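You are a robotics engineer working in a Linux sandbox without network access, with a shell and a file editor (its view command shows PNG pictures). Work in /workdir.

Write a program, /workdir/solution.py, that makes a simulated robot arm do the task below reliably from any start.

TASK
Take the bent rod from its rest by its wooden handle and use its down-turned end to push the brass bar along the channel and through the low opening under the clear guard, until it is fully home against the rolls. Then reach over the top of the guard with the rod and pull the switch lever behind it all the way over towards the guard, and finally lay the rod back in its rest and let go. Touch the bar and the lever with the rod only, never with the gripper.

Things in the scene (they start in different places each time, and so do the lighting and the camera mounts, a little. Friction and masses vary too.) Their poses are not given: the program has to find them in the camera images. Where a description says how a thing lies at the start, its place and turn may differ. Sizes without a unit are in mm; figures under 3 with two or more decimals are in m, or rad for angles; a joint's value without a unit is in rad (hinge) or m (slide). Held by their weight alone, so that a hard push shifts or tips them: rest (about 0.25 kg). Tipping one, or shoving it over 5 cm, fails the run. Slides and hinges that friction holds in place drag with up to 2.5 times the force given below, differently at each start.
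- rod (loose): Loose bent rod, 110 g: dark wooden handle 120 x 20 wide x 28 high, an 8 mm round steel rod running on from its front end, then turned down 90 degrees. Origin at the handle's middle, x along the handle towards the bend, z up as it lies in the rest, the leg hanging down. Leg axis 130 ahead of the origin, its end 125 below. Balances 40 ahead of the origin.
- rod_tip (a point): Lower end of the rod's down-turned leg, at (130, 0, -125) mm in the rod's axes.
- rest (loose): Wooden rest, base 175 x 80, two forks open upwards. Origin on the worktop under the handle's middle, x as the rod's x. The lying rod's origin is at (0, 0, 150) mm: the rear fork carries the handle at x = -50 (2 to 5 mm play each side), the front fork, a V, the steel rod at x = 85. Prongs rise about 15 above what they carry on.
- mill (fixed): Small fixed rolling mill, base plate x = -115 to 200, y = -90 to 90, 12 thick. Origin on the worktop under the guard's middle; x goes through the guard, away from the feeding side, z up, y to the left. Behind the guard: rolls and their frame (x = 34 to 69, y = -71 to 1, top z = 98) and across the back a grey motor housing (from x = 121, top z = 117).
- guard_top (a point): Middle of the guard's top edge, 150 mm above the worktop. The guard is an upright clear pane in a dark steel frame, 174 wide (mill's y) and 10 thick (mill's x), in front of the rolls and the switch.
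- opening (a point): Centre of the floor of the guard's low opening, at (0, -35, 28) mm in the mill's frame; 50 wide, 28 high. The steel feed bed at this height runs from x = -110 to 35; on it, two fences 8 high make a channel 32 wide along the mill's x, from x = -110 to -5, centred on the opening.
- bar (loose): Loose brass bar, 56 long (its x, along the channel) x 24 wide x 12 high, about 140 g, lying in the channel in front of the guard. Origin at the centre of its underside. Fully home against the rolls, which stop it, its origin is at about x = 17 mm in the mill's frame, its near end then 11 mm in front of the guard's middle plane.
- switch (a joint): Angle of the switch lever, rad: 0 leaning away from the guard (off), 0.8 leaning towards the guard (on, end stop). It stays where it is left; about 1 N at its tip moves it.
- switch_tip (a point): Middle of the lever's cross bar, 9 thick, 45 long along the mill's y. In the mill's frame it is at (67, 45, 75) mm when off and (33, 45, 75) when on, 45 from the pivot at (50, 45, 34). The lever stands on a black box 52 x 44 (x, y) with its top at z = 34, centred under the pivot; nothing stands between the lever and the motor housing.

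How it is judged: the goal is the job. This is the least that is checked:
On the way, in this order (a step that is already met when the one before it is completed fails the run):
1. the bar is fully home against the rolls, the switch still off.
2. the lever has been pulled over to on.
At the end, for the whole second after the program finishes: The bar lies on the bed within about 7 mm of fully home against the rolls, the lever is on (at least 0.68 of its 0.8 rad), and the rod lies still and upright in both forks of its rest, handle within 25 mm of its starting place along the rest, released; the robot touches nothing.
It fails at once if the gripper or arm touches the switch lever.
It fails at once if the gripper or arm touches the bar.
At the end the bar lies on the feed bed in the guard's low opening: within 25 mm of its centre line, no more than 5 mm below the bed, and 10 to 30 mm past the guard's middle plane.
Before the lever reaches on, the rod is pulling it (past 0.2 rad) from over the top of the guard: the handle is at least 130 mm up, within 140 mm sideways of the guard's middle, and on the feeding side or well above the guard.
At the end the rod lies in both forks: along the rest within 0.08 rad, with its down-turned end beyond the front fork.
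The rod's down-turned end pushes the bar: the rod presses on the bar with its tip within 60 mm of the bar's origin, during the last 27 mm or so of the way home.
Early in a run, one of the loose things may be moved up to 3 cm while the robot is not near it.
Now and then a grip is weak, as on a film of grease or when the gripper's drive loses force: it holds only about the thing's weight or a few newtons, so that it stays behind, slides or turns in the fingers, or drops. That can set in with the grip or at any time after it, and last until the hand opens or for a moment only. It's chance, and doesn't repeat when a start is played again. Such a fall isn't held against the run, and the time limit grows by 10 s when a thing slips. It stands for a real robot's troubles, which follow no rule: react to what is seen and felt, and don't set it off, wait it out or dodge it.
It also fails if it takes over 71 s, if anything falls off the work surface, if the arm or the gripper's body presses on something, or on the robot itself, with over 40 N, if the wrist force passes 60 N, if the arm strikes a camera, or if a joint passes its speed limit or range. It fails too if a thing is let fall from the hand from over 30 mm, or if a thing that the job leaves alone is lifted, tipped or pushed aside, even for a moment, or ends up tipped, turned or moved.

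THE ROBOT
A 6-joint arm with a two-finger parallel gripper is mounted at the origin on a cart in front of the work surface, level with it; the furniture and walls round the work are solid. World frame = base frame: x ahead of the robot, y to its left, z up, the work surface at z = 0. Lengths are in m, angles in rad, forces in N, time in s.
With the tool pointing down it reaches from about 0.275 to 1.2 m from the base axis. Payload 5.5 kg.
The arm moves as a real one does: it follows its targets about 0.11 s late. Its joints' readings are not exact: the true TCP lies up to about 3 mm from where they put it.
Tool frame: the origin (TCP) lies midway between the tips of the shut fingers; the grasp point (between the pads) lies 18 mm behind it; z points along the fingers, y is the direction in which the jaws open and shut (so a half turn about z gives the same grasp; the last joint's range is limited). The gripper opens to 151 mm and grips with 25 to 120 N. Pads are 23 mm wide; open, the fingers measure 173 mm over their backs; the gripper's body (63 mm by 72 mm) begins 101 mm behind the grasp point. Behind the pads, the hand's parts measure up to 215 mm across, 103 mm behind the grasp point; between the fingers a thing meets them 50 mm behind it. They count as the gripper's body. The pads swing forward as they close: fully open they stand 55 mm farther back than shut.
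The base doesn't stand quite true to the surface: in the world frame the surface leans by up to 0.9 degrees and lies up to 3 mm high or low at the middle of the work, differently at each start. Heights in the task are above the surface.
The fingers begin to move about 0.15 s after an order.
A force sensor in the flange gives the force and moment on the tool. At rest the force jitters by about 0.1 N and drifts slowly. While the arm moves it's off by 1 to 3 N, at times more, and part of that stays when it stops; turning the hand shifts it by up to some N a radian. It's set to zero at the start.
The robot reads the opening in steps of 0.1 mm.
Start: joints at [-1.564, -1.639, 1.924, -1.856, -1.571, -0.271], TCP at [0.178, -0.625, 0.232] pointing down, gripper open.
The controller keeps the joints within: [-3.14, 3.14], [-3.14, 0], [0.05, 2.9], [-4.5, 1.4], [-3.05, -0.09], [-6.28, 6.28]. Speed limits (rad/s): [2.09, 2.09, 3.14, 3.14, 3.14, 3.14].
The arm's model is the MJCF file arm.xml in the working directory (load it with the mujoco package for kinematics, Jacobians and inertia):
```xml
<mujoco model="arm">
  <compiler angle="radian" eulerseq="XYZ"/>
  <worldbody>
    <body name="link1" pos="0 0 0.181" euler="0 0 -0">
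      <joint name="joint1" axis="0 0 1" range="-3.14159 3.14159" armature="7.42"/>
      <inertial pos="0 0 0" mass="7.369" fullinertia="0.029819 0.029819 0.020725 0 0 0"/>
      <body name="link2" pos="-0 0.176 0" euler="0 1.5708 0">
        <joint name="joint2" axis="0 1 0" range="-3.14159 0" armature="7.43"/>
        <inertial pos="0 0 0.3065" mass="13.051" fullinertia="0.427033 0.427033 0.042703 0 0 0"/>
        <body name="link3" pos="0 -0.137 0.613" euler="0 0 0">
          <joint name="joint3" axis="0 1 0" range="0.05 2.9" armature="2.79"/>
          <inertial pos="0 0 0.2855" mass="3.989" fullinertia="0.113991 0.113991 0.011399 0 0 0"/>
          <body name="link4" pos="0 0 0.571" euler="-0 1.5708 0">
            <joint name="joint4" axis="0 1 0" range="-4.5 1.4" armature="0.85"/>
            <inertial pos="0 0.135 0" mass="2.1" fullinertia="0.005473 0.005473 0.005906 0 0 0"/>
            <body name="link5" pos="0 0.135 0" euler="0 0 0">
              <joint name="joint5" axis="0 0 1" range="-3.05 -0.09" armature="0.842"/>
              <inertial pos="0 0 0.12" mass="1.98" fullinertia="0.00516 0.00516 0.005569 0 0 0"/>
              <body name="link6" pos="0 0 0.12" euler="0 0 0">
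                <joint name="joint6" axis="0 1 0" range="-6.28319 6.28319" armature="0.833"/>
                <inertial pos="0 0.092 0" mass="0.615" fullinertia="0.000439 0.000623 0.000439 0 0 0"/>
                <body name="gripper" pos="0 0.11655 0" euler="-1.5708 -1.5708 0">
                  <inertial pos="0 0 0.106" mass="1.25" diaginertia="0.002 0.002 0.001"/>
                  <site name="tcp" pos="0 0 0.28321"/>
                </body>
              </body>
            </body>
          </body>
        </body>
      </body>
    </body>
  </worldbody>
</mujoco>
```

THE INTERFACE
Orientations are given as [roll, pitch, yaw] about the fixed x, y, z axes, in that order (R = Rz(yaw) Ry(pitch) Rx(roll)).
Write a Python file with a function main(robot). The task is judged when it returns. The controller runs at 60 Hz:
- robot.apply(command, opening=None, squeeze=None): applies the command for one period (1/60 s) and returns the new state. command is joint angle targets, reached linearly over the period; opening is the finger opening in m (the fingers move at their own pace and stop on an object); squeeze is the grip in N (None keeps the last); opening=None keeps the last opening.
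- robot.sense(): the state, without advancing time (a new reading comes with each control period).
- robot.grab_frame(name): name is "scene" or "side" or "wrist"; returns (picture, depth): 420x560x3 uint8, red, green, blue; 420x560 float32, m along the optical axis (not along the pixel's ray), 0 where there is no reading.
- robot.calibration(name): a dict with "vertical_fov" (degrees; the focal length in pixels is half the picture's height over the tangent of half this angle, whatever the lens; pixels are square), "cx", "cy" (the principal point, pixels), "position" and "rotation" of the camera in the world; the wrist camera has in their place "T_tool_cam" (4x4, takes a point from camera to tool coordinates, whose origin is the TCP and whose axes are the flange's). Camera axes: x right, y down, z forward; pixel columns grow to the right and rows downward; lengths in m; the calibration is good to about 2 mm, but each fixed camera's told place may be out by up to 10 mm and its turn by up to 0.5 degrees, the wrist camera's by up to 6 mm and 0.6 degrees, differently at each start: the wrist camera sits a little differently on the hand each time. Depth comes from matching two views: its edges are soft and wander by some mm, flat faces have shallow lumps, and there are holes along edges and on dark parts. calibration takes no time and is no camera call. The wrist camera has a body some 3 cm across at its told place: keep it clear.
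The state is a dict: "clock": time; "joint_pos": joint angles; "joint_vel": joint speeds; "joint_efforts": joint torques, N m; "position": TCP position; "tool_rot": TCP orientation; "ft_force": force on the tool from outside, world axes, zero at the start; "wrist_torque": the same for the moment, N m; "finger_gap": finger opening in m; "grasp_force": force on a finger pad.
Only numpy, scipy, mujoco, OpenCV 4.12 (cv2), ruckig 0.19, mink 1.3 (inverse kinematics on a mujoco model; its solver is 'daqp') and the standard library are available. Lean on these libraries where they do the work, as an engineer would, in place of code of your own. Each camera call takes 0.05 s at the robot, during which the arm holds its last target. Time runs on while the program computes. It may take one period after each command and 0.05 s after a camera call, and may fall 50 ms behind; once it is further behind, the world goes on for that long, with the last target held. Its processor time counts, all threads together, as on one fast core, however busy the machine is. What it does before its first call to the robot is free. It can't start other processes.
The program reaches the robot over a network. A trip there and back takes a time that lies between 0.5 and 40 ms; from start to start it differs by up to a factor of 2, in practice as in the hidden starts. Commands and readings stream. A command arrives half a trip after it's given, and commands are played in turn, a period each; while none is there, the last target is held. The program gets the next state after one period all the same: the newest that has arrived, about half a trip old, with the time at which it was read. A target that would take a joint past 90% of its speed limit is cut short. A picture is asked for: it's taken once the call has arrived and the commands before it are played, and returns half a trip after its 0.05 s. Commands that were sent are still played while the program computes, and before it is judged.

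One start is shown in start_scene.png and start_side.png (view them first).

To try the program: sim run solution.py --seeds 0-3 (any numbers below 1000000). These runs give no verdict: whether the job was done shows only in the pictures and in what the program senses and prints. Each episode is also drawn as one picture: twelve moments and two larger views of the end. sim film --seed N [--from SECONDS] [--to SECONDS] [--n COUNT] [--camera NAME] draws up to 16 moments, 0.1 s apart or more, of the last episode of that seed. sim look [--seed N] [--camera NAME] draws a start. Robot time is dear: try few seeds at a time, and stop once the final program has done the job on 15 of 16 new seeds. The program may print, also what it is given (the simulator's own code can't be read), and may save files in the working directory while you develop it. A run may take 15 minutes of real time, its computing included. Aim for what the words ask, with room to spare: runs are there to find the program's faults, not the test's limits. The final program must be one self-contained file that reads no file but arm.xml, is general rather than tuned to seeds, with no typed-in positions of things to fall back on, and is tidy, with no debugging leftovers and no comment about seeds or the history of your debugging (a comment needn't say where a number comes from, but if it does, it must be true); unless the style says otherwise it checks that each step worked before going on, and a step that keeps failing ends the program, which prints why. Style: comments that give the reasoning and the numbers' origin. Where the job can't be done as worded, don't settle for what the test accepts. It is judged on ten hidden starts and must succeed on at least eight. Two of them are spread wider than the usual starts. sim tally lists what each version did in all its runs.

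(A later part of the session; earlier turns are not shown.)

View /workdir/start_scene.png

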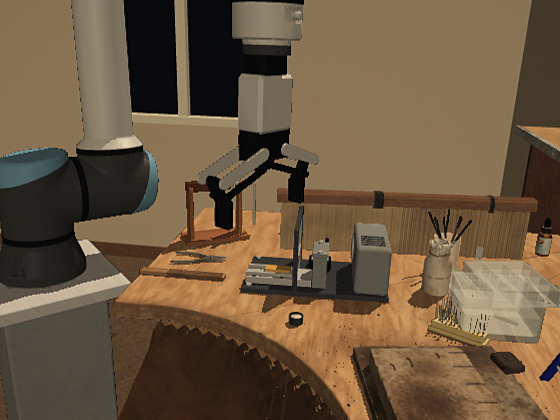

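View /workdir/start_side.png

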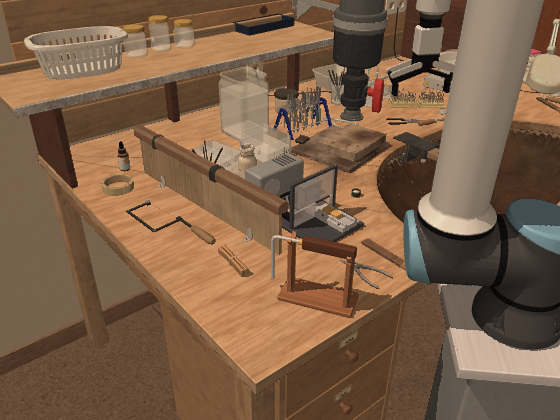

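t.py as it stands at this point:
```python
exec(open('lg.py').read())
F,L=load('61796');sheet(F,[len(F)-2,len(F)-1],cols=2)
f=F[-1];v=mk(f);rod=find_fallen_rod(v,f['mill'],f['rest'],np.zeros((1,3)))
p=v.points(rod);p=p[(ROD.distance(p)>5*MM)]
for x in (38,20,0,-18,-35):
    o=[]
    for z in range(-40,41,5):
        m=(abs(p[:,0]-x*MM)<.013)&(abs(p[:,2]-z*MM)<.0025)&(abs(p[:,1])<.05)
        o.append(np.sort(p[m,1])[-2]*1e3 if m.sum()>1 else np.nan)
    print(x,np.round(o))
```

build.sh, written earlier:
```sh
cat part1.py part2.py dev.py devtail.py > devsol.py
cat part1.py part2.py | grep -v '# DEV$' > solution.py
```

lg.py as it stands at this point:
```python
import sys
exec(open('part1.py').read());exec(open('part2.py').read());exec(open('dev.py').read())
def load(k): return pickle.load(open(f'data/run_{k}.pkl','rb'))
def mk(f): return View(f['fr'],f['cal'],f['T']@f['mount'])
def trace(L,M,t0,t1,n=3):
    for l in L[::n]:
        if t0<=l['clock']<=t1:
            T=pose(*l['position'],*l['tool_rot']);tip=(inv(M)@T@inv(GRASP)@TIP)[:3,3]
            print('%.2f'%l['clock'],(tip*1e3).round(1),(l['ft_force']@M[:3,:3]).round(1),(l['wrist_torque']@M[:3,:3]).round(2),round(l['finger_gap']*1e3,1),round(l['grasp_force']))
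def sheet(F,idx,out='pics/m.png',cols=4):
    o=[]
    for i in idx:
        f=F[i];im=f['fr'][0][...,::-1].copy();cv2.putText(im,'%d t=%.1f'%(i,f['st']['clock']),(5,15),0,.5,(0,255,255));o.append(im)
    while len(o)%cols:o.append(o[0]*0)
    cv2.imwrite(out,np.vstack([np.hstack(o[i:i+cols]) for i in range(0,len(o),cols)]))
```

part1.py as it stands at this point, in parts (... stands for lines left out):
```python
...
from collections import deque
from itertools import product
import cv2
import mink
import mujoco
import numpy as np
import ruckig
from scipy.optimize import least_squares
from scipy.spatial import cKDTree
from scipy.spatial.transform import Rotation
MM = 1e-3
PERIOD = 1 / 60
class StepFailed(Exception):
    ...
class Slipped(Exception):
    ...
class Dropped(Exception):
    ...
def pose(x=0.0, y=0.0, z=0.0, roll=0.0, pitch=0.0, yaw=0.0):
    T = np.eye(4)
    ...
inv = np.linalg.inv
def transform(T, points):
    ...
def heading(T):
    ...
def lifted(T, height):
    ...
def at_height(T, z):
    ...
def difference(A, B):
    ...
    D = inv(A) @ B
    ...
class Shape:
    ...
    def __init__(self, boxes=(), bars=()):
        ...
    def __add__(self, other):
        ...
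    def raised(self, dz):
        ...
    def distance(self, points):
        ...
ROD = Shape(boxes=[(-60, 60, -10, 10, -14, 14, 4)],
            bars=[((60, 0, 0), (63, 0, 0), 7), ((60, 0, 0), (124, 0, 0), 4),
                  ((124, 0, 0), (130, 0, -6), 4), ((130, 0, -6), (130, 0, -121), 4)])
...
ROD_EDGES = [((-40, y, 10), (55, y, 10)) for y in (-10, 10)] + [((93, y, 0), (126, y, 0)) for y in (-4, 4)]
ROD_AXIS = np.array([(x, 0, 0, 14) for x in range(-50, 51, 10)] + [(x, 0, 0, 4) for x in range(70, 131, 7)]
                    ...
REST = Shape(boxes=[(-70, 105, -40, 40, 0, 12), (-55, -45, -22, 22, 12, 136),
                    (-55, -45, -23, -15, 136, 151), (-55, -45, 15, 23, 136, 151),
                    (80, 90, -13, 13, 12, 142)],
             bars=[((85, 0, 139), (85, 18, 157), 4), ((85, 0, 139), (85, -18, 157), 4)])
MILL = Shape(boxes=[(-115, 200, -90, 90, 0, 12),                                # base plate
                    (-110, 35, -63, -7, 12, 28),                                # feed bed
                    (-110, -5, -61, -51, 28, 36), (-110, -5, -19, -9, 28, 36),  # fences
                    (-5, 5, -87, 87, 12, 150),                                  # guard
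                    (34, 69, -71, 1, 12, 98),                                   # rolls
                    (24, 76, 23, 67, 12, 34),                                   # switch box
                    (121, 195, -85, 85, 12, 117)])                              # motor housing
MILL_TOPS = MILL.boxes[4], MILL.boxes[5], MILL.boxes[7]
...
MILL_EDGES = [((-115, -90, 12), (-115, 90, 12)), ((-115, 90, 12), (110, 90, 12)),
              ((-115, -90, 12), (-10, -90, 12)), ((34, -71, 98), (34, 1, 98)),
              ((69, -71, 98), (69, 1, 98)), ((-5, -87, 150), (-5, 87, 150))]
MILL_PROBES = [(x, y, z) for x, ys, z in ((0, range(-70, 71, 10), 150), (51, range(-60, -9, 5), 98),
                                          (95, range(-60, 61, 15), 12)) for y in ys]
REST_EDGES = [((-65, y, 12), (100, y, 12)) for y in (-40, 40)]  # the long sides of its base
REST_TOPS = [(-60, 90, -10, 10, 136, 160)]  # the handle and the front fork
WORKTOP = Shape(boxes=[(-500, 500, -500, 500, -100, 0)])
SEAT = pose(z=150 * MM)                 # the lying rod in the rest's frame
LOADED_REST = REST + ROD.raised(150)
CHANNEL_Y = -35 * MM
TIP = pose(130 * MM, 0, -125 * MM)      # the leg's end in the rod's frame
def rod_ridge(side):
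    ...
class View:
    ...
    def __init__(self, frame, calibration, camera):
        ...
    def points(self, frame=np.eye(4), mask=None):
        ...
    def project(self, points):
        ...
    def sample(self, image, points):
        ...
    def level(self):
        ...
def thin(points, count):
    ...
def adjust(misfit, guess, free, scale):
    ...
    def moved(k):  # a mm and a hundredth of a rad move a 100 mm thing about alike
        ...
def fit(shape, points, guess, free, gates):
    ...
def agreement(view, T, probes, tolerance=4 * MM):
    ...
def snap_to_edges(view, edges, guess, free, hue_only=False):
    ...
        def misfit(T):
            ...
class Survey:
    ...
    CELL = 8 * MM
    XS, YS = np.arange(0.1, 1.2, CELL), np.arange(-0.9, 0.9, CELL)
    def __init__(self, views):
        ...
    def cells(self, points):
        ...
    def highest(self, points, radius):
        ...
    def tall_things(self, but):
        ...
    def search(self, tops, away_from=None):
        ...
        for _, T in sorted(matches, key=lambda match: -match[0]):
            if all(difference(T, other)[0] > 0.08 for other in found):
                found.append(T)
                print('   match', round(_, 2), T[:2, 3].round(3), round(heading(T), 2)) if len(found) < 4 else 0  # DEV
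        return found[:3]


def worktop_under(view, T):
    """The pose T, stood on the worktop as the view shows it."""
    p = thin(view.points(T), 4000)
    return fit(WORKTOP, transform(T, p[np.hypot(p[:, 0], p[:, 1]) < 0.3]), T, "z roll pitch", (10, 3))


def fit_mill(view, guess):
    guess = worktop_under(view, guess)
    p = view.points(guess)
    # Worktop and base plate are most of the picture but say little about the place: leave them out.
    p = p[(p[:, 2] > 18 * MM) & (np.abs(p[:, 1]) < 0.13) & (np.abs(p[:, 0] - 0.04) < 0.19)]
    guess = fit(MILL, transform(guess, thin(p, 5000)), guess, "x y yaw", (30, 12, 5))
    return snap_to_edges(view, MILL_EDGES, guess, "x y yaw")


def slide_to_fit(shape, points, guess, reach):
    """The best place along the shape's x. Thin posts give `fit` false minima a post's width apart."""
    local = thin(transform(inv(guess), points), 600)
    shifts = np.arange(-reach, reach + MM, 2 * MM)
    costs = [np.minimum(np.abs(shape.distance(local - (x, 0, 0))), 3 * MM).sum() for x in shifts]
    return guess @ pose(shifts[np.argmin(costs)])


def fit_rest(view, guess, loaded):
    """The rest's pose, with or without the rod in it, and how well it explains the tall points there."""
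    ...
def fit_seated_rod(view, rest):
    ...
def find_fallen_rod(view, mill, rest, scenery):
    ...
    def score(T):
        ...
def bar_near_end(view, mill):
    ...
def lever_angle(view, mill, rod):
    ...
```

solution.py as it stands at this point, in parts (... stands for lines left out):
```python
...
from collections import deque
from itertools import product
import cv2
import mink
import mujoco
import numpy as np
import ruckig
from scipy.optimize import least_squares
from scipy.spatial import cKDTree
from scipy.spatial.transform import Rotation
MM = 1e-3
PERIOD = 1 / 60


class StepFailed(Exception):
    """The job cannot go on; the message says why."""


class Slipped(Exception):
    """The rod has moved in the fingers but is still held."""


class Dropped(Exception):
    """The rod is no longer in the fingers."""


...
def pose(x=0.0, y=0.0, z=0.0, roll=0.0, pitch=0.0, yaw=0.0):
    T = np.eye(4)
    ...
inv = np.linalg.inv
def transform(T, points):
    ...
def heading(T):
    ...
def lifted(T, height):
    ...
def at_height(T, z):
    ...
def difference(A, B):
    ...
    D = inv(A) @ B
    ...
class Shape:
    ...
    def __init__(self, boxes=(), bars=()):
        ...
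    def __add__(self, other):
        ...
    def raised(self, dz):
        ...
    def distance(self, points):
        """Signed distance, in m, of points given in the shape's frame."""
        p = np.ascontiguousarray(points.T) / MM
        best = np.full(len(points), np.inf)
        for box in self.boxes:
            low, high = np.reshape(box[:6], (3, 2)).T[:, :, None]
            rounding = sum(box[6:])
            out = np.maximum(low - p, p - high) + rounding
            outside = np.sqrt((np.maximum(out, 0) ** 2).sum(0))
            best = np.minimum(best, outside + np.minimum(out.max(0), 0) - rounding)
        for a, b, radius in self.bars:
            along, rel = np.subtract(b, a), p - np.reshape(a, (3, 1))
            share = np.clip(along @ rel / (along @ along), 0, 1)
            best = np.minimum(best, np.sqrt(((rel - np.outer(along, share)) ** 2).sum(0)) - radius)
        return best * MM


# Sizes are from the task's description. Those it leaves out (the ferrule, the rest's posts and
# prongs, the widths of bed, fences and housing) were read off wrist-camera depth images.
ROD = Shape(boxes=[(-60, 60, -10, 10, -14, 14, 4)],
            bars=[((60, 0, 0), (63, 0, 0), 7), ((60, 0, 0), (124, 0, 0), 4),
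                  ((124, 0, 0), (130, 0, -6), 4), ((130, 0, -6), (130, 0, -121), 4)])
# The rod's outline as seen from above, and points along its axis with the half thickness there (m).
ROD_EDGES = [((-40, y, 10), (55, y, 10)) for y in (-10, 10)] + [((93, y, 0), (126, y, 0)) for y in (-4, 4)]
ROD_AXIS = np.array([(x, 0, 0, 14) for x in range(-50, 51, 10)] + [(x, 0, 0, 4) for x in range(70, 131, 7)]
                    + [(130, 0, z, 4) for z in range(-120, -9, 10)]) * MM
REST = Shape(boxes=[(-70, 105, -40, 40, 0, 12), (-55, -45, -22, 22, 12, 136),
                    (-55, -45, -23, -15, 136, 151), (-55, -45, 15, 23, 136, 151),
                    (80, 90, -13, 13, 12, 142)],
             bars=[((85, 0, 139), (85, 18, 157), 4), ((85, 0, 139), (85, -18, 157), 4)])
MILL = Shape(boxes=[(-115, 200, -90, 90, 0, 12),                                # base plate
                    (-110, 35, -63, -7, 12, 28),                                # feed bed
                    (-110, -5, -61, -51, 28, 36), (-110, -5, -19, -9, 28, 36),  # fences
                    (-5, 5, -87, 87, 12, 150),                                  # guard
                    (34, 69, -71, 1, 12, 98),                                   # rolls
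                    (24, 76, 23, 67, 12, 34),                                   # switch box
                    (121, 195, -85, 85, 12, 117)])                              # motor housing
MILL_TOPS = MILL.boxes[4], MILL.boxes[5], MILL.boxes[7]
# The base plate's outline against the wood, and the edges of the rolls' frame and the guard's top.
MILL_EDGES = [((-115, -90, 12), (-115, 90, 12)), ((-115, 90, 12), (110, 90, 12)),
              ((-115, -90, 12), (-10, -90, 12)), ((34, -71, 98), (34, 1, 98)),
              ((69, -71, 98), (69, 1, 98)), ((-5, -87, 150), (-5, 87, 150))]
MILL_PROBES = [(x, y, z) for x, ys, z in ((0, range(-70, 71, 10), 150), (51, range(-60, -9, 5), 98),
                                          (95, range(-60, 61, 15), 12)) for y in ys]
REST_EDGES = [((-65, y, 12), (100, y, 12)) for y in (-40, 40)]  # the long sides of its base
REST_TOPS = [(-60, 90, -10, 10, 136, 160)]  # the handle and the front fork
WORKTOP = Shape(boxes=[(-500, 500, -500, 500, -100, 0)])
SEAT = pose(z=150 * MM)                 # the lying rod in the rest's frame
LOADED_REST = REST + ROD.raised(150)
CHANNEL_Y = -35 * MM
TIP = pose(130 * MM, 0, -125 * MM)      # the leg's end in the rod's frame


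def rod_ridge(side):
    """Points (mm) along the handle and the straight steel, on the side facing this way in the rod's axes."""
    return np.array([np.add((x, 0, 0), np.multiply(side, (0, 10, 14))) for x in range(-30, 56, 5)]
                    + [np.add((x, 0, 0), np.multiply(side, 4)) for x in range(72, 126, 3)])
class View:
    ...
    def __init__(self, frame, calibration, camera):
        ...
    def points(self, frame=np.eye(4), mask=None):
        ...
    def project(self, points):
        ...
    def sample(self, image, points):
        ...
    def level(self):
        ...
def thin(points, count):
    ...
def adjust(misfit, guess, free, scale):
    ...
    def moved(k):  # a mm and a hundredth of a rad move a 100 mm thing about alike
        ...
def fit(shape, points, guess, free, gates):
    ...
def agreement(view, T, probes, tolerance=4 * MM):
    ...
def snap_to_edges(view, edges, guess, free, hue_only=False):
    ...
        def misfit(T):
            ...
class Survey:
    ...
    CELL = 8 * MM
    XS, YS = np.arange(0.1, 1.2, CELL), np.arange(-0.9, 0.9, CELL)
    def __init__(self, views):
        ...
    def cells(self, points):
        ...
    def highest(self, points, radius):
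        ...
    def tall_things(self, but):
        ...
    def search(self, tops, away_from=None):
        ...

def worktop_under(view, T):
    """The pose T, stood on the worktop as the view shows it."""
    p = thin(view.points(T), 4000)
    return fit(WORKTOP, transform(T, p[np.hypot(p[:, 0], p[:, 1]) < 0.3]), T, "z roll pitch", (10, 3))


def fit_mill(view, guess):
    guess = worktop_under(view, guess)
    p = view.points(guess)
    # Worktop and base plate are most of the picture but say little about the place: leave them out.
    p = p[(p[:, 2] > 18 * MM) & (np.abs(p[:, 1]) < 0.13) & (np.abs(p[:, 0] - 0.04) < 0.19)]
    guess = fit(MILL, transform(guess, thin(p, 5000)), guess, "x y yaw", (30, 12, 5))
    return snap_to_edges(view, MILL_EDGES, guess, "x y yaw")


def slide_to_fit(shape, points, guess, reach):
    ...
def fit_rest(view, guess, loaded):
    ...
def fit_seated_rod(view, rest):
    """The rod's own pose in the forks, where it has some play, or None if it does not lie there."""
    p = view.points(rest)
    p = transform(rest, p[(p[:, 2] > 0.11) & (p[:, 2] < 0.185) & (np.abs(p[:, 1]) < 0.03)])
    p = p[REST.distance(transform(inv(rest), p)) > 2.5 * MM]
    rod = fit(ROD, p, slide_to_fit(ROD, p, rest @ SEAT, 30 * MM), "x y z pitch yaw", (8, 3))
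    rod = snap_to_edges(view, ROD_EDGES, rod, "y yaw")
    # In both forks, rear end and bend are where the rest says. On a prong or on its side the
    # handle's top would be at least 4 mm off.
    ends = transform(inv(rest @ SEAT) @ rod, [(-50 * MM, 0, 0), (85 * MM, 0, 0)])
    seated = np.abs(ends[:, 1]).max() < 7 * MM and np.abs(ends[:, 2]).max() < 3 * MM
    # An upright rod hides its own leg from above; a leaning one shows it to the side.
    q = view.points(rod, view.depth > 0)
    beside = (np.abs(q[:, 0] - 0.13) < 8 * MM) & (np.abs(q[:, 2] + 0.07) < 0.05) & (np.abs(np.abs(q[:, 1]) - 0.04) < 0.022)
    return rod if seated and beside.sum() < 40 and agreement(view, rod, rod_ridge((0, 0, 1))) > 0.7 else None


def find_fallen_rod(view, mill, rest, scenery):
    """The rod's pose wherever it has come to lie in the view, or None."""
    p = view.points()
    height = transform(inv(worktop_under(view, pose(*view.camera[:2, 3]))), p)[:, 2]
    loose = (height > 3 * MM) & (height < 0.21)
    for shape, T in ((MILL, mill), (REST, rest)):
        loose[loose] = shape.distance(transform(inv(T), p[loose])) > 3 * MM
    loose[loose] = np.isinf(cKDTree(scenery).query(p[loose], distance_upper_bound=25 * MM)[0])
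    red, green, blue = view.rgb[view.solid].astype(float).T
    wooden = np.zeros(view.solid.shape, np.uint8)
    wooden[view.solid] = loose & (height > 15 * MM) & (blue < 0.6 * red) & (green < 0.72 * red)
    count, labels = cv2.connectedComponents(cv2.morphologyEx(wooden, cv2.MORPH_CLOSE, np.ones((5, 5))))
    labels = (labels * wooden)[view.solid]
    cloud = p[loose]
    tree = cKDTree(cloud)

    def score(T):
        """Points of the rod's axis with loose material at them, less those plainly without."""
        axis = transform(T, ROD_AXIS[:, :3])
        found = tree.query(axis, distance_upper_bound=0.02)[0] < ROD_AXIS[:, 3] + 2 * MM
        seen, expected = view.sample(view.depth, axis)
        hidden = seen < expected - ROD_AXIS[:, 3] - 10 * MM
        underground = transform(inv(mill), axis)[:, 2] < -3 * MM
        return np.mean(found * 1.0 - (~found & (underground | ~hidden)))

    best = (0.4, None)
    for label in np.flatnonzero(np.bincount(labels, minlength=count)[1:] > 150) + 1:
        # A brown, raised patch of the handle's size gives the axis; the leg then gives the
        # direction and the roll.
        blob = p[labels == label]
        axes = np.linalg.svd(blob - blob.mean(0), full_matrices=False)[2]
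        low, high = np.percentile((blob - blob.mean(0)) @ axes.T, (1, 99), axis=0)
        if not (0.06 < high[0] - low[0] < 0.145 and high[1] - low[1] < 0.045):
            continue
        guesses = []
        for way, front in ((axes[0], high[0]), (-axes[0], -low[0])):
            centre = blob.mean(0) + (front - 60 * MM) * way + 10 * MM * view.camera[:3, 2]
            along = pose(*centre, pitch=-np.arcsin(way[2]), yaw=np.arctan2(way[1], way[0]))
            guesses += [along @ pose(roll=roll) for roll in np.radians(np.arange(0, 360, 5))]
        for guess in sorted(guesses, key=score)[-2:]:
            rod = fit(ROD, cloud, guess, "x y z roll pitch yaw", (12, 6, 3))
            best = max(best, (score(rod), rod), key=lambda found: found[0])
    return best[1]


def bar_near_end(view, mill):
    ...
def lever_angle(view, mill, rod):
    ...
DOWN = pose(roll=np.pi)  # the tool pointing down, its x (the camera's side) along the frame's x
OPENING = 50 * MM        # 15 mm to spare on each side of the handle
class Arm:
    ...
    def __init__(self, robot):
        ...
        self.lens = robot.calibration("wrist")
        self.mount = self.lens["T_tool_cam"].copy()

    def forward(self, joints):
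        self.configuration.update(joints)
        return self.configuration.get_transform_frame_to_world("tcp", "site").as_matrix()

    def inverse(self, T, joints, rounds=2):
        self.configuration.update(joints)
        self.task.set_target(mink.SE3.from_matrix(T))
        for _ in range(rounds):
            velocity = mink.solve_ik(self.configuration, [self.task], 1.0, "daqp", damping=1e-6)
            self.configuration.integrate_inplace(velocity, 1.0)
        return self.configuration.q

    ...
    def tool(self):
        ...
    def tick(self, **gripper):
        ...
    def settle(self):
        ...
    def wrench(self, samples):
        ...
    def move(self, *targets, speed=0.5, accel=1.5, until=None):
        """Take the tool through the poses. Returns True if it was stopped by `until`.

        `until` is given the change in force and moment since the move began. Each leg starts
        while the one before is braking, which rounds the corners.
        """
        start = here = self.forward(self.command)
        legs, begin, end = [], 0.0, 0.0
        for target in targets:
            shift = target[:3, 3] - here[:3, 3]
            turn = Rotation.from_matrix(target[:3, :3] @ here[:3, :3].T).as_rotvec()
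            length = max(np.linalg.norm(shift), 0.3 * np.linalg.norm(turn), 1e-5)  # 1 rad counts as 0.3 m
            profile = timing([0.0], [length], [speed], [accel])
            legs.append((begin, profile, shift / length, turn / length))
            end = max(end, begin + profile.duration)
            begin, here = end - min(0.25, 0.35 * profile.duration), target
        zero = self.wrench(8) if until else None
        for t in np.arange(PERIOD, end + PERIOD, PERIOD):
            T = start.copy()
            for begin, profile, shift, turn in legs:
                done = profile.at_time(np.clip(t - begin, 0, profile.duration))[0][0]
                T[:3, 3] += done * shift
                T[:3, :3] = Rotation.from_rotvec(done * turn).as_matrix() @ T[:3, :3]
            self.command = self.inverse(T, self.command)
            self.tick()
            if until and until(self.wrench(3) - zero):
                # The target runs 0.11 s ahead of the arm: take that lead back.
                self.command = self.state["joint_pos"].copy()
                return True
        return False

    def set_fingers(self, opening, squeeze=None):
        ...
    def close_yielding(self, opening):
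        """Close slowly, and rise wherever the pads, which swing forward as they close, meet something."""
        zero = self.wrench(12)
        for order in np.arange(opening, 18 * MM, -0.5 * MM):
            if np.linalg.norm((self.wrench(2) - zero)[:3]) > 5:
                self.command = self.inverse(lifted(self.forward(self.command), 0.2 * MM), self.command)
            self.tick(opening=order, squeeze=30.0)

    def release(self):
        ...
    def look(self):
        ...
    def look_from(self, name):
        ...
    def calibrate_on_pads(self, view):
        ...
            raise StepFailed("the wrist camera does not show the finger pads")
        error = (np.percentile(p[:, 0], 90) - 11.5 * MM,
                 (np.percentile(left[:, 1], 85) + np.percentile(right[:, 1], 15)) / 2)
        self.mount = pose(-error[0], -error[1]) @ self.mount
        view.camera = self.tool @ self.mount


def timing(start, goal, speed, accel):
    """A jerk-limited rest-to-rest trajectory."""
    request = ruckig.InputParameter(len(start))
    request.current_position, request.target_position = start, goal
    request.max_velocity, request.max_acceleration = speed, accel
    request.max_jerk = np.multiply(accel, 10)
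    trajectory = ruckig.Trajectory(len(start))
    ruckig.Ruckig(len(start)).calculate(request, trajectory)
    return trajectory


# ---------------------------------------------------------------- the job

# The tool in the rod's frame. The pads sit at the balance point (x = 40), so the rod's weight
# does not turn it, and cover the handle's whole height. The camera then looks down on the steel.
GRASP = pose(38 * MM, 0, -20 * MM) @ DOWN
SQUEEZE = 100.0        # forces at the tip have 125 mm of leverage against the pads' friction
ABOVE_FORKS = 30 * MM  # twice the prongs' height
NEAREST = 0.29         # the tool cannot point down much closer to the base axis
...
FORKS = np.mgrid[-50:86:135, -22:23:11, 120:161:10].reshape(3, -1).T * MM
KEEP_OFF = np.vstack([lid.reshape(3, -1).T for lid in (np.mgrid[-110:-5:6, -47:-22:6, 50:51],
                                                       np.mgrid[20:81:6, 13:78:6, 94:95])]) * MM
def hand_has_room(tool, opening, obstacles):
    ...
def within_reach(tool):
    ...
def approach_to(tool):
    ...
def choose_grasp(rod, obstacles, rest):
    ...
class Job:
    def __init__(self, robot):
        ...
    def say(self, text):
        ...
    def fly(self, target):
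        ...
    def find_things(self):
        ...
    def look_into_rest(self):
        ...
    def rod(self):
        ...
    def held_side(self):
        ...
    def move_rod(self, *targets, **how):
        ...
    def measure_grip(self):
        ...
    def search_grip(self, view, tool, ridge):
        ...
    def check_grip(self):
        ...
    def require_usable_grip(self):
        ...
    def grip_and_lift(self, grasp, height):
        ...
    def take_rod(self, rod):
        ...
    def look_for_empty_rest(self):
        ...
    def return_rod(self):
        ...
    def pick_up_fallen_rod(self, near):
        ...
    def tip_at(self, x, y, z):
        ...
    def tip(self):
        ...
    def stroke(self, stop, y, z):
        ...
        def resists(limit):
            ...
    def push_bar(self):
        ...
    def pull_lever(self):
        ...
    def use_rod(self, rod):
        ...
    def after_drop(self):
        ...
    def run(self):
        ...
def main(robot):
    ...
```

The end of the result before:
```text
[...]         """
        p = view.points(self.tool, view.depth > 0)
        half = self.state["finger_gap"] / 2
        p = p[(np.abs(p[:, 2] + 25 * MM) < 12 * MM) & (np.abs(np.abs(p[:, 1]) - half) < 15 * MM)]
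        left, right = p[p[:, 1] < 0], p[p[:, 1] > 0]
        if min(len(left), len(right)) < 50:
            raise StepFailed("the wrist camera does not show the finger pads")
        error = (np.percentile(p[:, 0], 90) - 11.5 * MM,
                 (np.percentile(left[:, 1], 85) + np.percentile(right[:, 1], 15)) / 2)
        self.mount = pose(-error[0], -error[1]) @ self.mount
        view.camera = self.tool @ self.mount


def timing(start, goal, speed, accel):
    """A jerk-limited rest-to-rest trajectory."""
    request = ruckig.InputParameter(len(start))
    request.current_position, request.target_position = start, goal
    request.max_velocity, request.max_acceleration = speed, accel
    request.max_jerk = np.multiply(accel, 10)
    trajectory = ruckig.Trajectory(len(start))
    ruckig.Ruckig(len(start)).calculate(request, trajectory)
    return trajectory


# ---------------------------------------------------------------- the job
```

```bash
cd /workdir; python - <<'E'
def rep(a,b,n=1):
    global s
    assert s.count(a)==n,(s.count(a),a)
    s=s.replace(a,b)
s=open('part1.py').read()
rep('''    # In both forks, rear end and bend are where the rest says. On a prong or on its side the
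    # handle's top would be at least 4 mm off.
''','''    # At either fork the rod may be off to the side by the play, but higher only if it sits on a prong.
''')
rep('''    q = view.points(rod, view.depth > 0)
    beside = (np.abs(q[:, 0] - 0.13) < 8 * MM) & (np.abs(q[:, 2] + 0.07) < 0.05) & (np.abs(np.abs(q[:, 1]) - 0.04) < 0.022)
''','''    x, y, z = view.points(rod, view.depth > 0).T / MM
    beside = (np.abs(x - 130) < 8) & (np.abs(y) > 18) & (np.abs(y) < 38) & (z > -125) & (z < -10)
''')
rep("MILL.boxes[5], MILL.boxes[7]\n","MILL.boxes[5], MILL.boxes[7]  # guard, rolls, housing\n")
rep("MILL_PROBES = [","# Rows of points on the guard, the rolls' frame and the base plate, to test a fit with.\nMILL_PROBES = [")
rep("CHANNEL_Y = -35 * MM\n","CHANNEL_Y = -35 * MM                    # the channel's centre line in the mill's frame\n")
rep('''    wooden = np.zeros(''','''    # The handle is reddish brown, and at least 20 mm high however it lies.
    wooden = np.zeros(''')
rep("def fit_mill(view, guess):\n",'def fit_mill(view, guess):\n    """The mill\'s pose: to some mm from depth, then to under a mm from colour edges."""\n')
rep("The rod has moved in the fingers but is still held.","The rod is still held, but no longer well enough to work with.")
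open('part1.py','w').write(s)
s=open('part2.py').read()
rep("def inverse(self, T, joints, rounds=2):\n        self.configuration.update(joints)",'def inverse(self, T):\n        """Joint angles for a tool pose next to the commanded one; two rounds suffice for that."""\n        self.configuration.update(self.command)')
rep("range(rounds)","range(2)")
rep("self.inverse(T, self.command)","self.inverse(T)")
rep("0.2 * MM), self.command)","0.2 * MM))")
a=s.index("def timing(");b=s.index("# ---------------------------------------------------------------- the job")
s=s[:a]+'''def timing(length, speed, accel):
    """Jerk-limited progress along a path, from rest to rest."""
    request = ruckig.InputParameter(1)
    request.current_position, request.target_position = [0.0], [length]
    request.max_velocity, request.max_acceleration, request.max_jerk = [speed], [accel], [10 * accel]
    trajectory = ruckig.Trajectory(1)
    ruckig.Ruckig(1).calculate(request, trajectory)
    return trajectory


'''+s[b:]
rep("timing([0.0], [length], [speed], [accel])","timing(length, speed, accel)")
open('part2.py','w').write(s)
E
sh build.sh; grep -c DEV solution.py; awk 'length>120{print FNR}' solution.py; sim run solution.py --seeds 100-105 | grep -v -e printed -e 'found the' -e took -e laid
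```

```text
0
seed 100: ran (33.85 s, 0.74 s of it while the program computed)
  peaks (forces smoothed over 0.04 s; joint_speed as a share of its limit): {'wrist_N': 6.14, 'joint_speed': 0.41}
     16.6 s  the bar is home: its near end is at x = -12.0 mm
     24.7 s  the switch is on: the lever is at 0.82 rad
     32.4 s  done: the rod lies 1.0 mm and 0.017 rad from its place
seed 101: ran (35.66 s, 0.73 s of it while the program computed)
  peaks (forces smoothed over 0.04 s; joint_speed as a share of its limit): {'wrist_N': 6.54, 'joint_speed': 0.44}
     16.8 s  the bar is home: its near end is at x = -12.0 mm
     26.4 s  the switch is on: the lever is at 0.79 rad
     34.1 s  done: the rod lies 1.3 mm and 0.008 rad from its place
seed 102: ran (6.97 s, 0.28 s of it while the program computed)
  peaks (forces smoothed over 0.04 s; joint_speed as a share of its limit): {'wrist_N': 2.43, 'joint_speed': 0.6}
    Stopped: the mill was not found
seed 103: ran (32.79 s, 0.74 s of it while the program computed)
  peaks (forces smoothed over 0.04 s; joint_speed as a share of its limit): {'wrist_N': 5.7, 'joint_speed': 0.48}
     16.2 s  the bar is home: its near end is at x = -11.0 mm
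     24.1 s  the switch is on: the lever is at 0.80 rad
     31.3 s  done: the rod lies 2.0 mm and 0.016 rad from its place
seed 104: ran (33.65 s, 0.76 s of it while the program computed)
  peaks (forces smoothed over 0.04 s; joint_speed as a share of its limit): {'wrist_N': 5.58, 'joint_speed': 0.45}
     16.8 s  the bar is home: its near end is at x = -12.0 mm
     24.6 s  the switch is on: the lever is at 0.80 rad
     32.2 s  done: the rod lies 0.5 mm and 0.008 rad from its place
seed 105: ran (39.34 s, 0.76 s of it while the program computed)
  peaks (forces smoothed over 0.04 s; joint_speed as a share of its limit): {'wrist_N': 6.95, 'joint_speed': 0.49}
      6.8 s  the rod has moved in the fingers by 30 mm and 0.00 rad
      6.8 s  back to the rest for a fresh grip
     22.4 s  the bar is home: its near end is at x = -11.5 mm
     30.2 s  the switch is on: the lever is at 0.79 rad
     37.9 s  done: the rod lies 1.4 mm and 0.015 rad from its place
seed 100 drawn, picture: /workdir/pics/film_29_100.png
seed 101 drawn, picture: /workdir/pics/film_29_101.png
seed 102 drawn, picture: /workdir/pics/film_29_102.png
seed 103 drawn, picture: /workdir/pics/film_29_103.png
seed 104 drawn, picture: /workdir/pics/film_29_104.png
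seed 105 drawn, picture: /workdir/pics/film_29_105.png
6 run
```

```bash
cd /workdir; echo "[]" > fault.txt; sim run devsol.py --seeds 102 | head -20; python - <<'E'
exec(open('lg.py').read())
import glob,os
fn=sorted(glob.glob('data/run_*'),key=os.path.getmtime)[-1];print(fn)
F,L=pickle.load(open(fn,'rb'))
vs=[View(f['fr'],f['cal'],pose(*f['cal']['position'],*f['cal']['rotation'])) for f in F[:2]];s=Survey(vs)
g=s.search(MILL_TOPS)[0];v=mk(F[2]);v.camera=F[2]['T']@F[3]['mount'];M=fit_mill(v,g);print(show(M),agreement(v,M,MILL_PROBES))
seen,e=v.sample(v.depth,transform(M,np.multiply(MILL_PROBES,MM)));print(np.round((seen-e)*1e3))
h=cv2.resize(cv2.applyColorMap((s.heights*1100).astype(np.uint8),cv2.COLORMAP_TURBO),(1120,690),interpolation=0)
cv2.imwrite('pics/m.png',np.vstack([np.hstack([F[0]['fr'][0],F[1]['fr'][0]])[...,::-1],overlay(v,[(MILL,M,(0,255,0))])[:600],h]))
E
```

View /workdir/pics/m.png

```text
seed 102: ran (7.27 s, 0.57 s of it while the program computed)
  peaks (forces smoothed over 0.04 s; joint_speed as a share of its limit): {'wrist_N': 2.42, 'joint_speed': 0.6}
  printed:
       match 0.88 [ 0.476 -0.364] -0.87
       match 0.3 [ 0.388 -0.436] 0.87
       match 0.29 [0.532 0.052] 1.4
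       pads [1.4 0.9]
       pads [-0.   0.2]
       pads [-0.2 -0.2]
    Stopped: the mill was not found
    log 53357
seed 102 drawn, picture: /workdir/pics/film_30_102.png
1 run
data/run_53357.pkl
   match 0.88 [ 0.476 -0.364] -0.87
   match 0.3 [ 0.388 -0.436] 0.87
   match 0.29 [0.532 0.052] 1.4
[ 473.6 -369.5   -3.3    1.6   -1.4  -45.2] 0.0
[16.  5.  6.  5.  6.  7.  6.  6. 10.  9.  7.  8.  8. 10.  9.  7.  7. 11. 10. 10. 11. 11. 13. 13. 12. 11.  6.  7.  7. 10.  8. 10.  9. 11. 11.]
```

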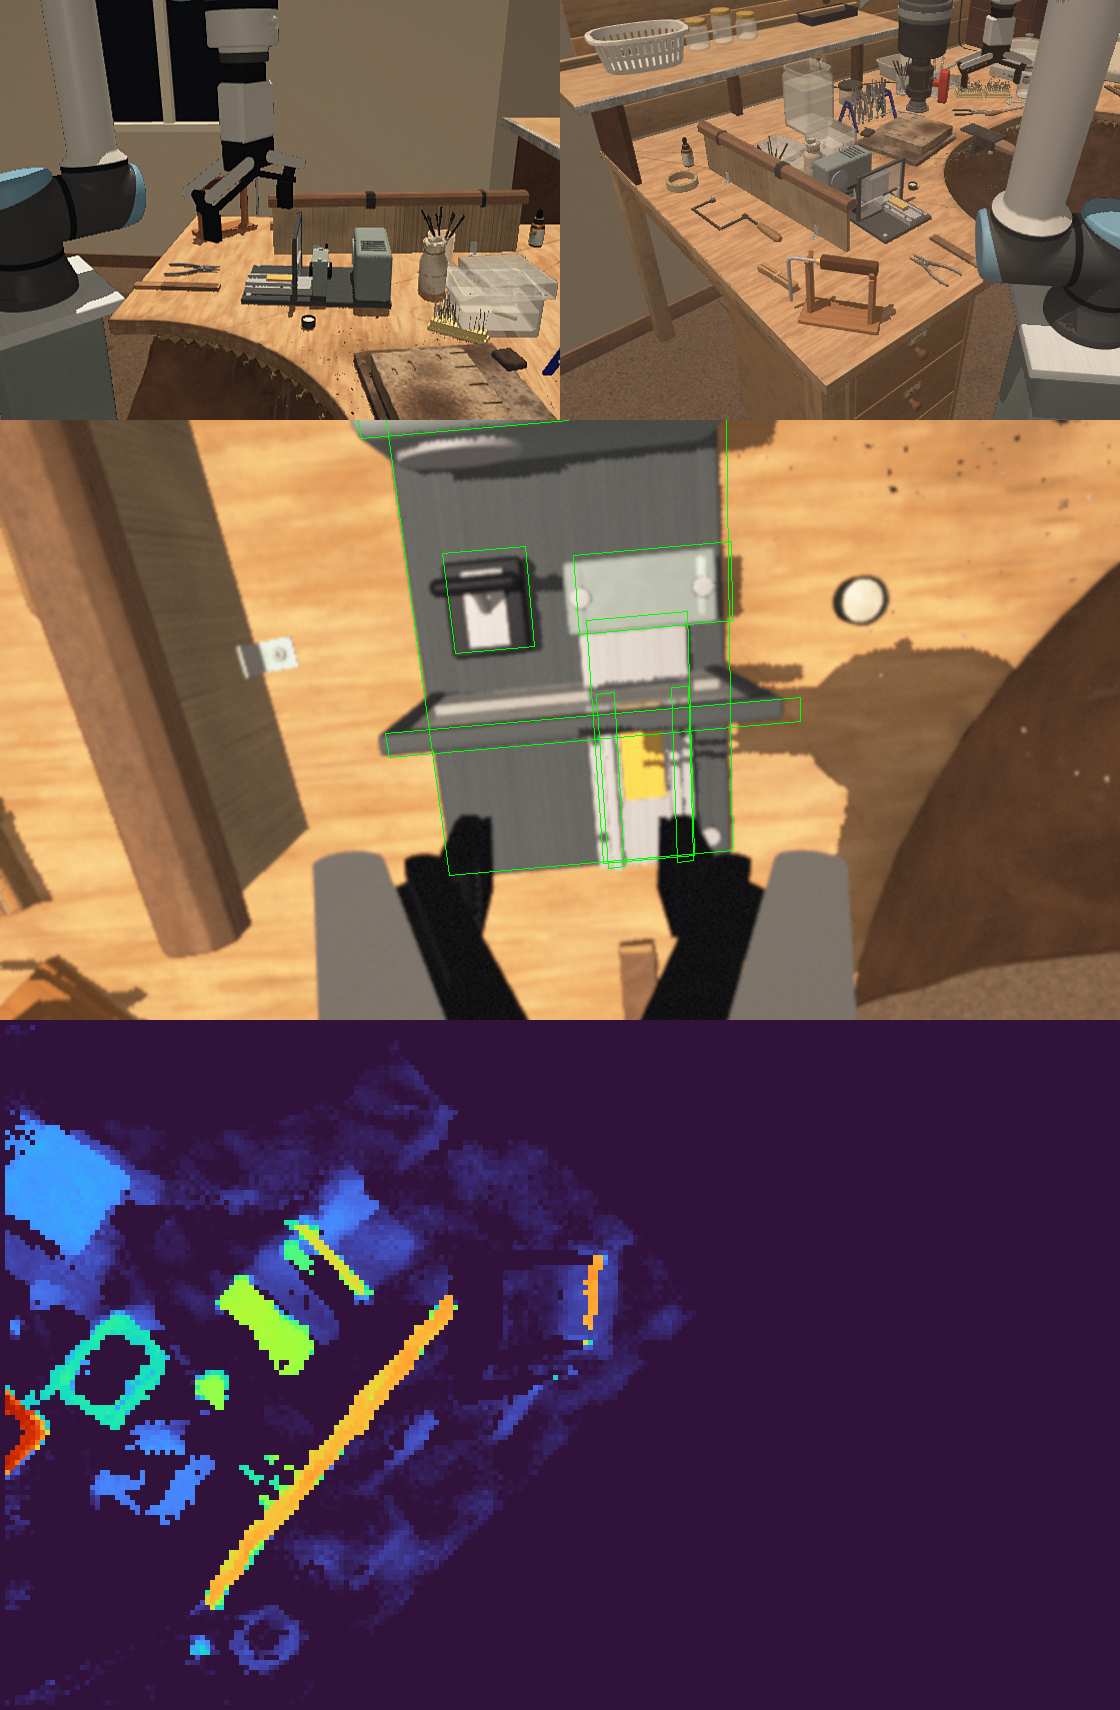

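```bash
cd /workdir; python - <<'E'
s=open('part1.py').read()
a=s.index("def worktop_under");b=s.index("def fit_mill")
s=s[:a]+'''def worktop_under(view, T):
    """The pose T, stood on the worktop as the view shows it.

    The surface's lean and the calibration errors can add up to more than a base plate's thickness,
    so the fit starts from a search: the plane with the most points on it and the fewest just under it.
    """
    p = thin(view.points(T), 4000)
    p = p[(np.hypot(p[:, 0], p[:, 1]) < 0.3) & (np.abs(p[:, 2]) < 0.06)]
    levels = np.arange(-50, 51, 2) * MM
    weights = np.r_[[-2] * 6, 0, 0, 1, 1, [0] * 8]  # for the 2 mm layers from 18 mm under to 18 mm over
    planes = []
    for roll, pitch in product(np.radians(np.arange(-2, 2.1, 0.5)), repeat=2):
        counts = np.histogram(p @ (pitch, -roll, 1), levels)[0]
        score = np.correlate(counts, weights, "valid")
        planes.append((score.max(), levels[score.argmax() + 9], roll, pitch))
    _, z, roll, pitch = max(planes)
    return fit(WORKTOP, transform(T, p), T @ pose(z=z, roll=roll, pitch=pitch), "z roll pitch", (5, 3))


'''+s[b:]
open('part1.py','w').write(s)
E
cat > t.py <<'E'
exec(open('lg.py').read())
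import glob
rng=np.random.default_rng(0)
for fn in sorted(glob.glob('data/run_*.pkl')):
    F,L=pickle.load(open(fn,'rb'));worst=np.zeros(3);n=0;t=time.process_time();first=None
    for i,f in enumerate(F):
        if f['name']!='wrist' or (len(F)<8 and i>2):continue
        v=mk(f);c=f['T'][:2,3];R0=worktop_under(v,pose(*c));first=R0 if first is None else first
        for k in range(3):
            R=worktop_under(v,pose(*c,rng.uniform(-.018,.018),*rng.uniform(-.008,.008,2)));n+=1
            e=abs(show(inv(R0)@R)[2:5]);worst=np.maximum(worst,e)
            if e[0]>1.5:print('  bad',i,e)
        d=(inv(first)@R0)[2,3]*1e3
        if abs(d)>6:print('  off',i,round(d,1),round(f['st']['clock'],1))
    print(fn,worst,show(first)[2:5],round((time.process_time()-t)/n,3))
F,L=load('53357');v=mk(F[2]);v.camera=F[2]['T']@F[3]['mount'];M=fit_mill(v,pose(.476,-.364,yaw=-.87));print(show(M),agreement(v,M,MILL_PROBES))
seen,e=v.sample(v.depth,transform(M,np.multiply(MILL_PROBES,MM)));print(np.round((seen-e)*1e3))
E
export OMP_NUM_THREADS=1 OPENBLAS_NUM_THREADS=1; python t.py
```

```text
data/run_03027.pkl [0.1 0.  0. ] [ 1.9 -0.9  0.6] 0.023
data/run_25962.pkl [0. 0. 0.] [ 2.8 -0.5  0.6] 0.023
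data/run_274.6253.pkl [0. 0. 0.] [9.3 0.1 0.8] 0.023
data/run_53357.pkl [0. 0. 0.] [-10.2   0.    0.3] 0.021
  off 10 6.3 25.4
data/run_61796.pkl [0. 0. 0.] [-5.9 -0.8  0.3] 0.022
data/run_69586.pkl [0. 0. 0.] [-3.   0.1  0.2] 0.022
data/run_75992.pkl [0. 0. 0.] [-2.1  0.3  0.6] 0.021
data/run_81935.pkl [0. 0. 0.] [-2.2  0.5  0.1] 0.021
data/run_93137.pkl [0. 0. 0.] [ 6.6 -0.5 -0.5] 0.021
data/run_94140.pkl [0. 0. 0.] [ 4.2 -0.5  0.7] 0.021
[ 471.1 -365.8  -10.2   -0.2    0.2  -44.5] 0.9714285714285714
[-0.  1.  0. -1. -1.  0. -2. -1.  0.  0. -0. -1. -1. -0. -1.  2.  3.  3.  3.  3.  3.  4.  3.  3.  3.  3. -1.  1. -2. -0. -0. -2. -2.  0.  1.]
```

```bash
cd /workdir; python - <<'E'
s=open('part1.py').read()
s=s.replace("(51, range(-60, -9, 5), 98)","(51, range(-60, -9, 5), 95)").replace("# Rows of points on the guard, the rolls' frame and the base plate, to test a fit with.","# Rows of points on the guard, the rolls' frame (between its screws) and the base plate, to test a fit.")
open('part1.py','w').write(s)
E
sh build.sh; cat > f.sh <<'E'
sim run solution.py --seeds $1 | grep -v -e printed -e 'found the' -e took -e laid | sed 's/(forces smoothed.*limit)//'
E
sh f.sh 102; sh f.sh 200-207
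```

```text
seed 102: ran (37.9 s, 0.74 s of it while the program computed)
  peaks : {'wrist_N': 6.65, 'joint_speed': 0.46}
     15.7 s  the rod has moved in the fingers by 7 mm and 0.00 rad
     17.1 s  the rod has moved in the fingers by 7 mm and 0.01 rad
     17.1 s  the bar is home: its near end is at x = -11.5 mm
     27.3 s  the switch is on: the lever is at 0.82 rad
     36.4 s  done: the rod lies 1.2 mm and 0.011 rad from its place
seed 102 drawn, picture: /workdir/pics/film_31_102.png
1 run
seed 200: ran (35.02 s, 0.71 s of it while the program computed)
  peaks : {'wrist_N': 7.98, 'joint_speed': 0.41}
     16.6 s  the bar is home: its near end is at x = -11.5 mm
     26.1 s  the switch is on: the lever is at 0.80 rad
     33.5 s  done: the rod lies 0.2 mm and 0.003 rad from its place
seed 201: ran (33.18 s, 0.75 s of it while the program computed)
  peaks : {'wrist_N': 6.35, 'joint_speed': 0.47}
     16.3 s  the bar is home: its near end is at x = -12.0 mm
     24.2 s  the switch is on: the lever is at 0.79 rad
     31.7 s  done: the rod lies 2.0 mm and 0.025 rad from its place
seed 202: ran (32.85 s, 0.8 s of it while the program computed)
  peaks : {'wrist_N': 5.32, 'joint_speed': 0.44}
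     16.2 s  the bar is home: its near end is at x = -12.0 mm
     24.1 s  the switch is on: the lever is at 0.79 rad
     31.4 s  done: the rod lies 0.9 mm and 0.008 rad from its place
seed 203: ran (33.11 s, 0.72 s of it while the program computed)
  peaks : {'wrist_N': 6.12, 'joint_speed': 0.41}
     16.1 s  the bar is home: its near end is at x = -12.0 mm
     24.4 s  the switch is on: the lever is at 0.81 rad
     31.6 s  done: the rod lies 0.8 mm and 0.008 rad from its place
seed 204: ran (33.28 s, 0.72 s of it while the program computed)
  peaks : {'wrist_N': 5.74, 'joint_speed': 0.41}
     16.1 s  the bar is home: its near end is at x = -12.0 mm
     24.6 s  the switch is on: the lever is at 0.80 rad
     31.8 s  done: the rod lies 0.9 mm and 0.010 rad from its place
seed 205: ran (35.52 s, 0.82 s of it while the program computed)
  peaks : {'wrist_N': 6.7, 'joint_speed': 0.46}
     17.1 s  the bar is home: its near end is at x = -12.5 mm
     26.0 s  the switch is on: the lever is at 0.82 rad
     34.0 s  done: the rod lies 1.0 mm and 0.001 rad from its place
seed 206: ran (33.62 s, 0.71 s of it while the program computed)
  peaks : {'wrist_N': 5.9, 'joint_speed': 0.46}
     16.5 s  the bar is home: its near end is at x = -12.5 mm
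     24.3 s  the switch is on: the lever is at 0.81 rad
     32.2 s  done: the rod lies 0.9 mm and 0.015 rad from its place
seed 207: ran (35.47 s, 0.71 s of it while the program computed)
  peaks : {'wrist_N': 5.9, 'joint_speed': 0.43}
     16.6 s  the bar is home: its near end is at x = -13.5 mm
     26.3 s  the switch is on: the lever is at 0.83 rad
     34.0 s  done: the rod lies 0.9 mm and 0.003 rad from its place
seed 200 drawn, picture: /workdir/pics/film_39_200.png
seed 201 drawn, picture: /workdir/pics/film_39_201.png
seed 202 drawn, picture: /workdir/pics/film_39_202.png
seed 203 drawn, picture: /workdir/pics/film_39_203.png
seed 204 drawn, picture: /workdir/pics/film_39_204.png
seed 205 drawn, picture: /workdir/pics/film_39_205.png
seed 206 drawn, picture: /workdir/pics/film_39_206.png
seed 207 drawn, picture: /workdir/pics/film_39_207.png
8 run
```

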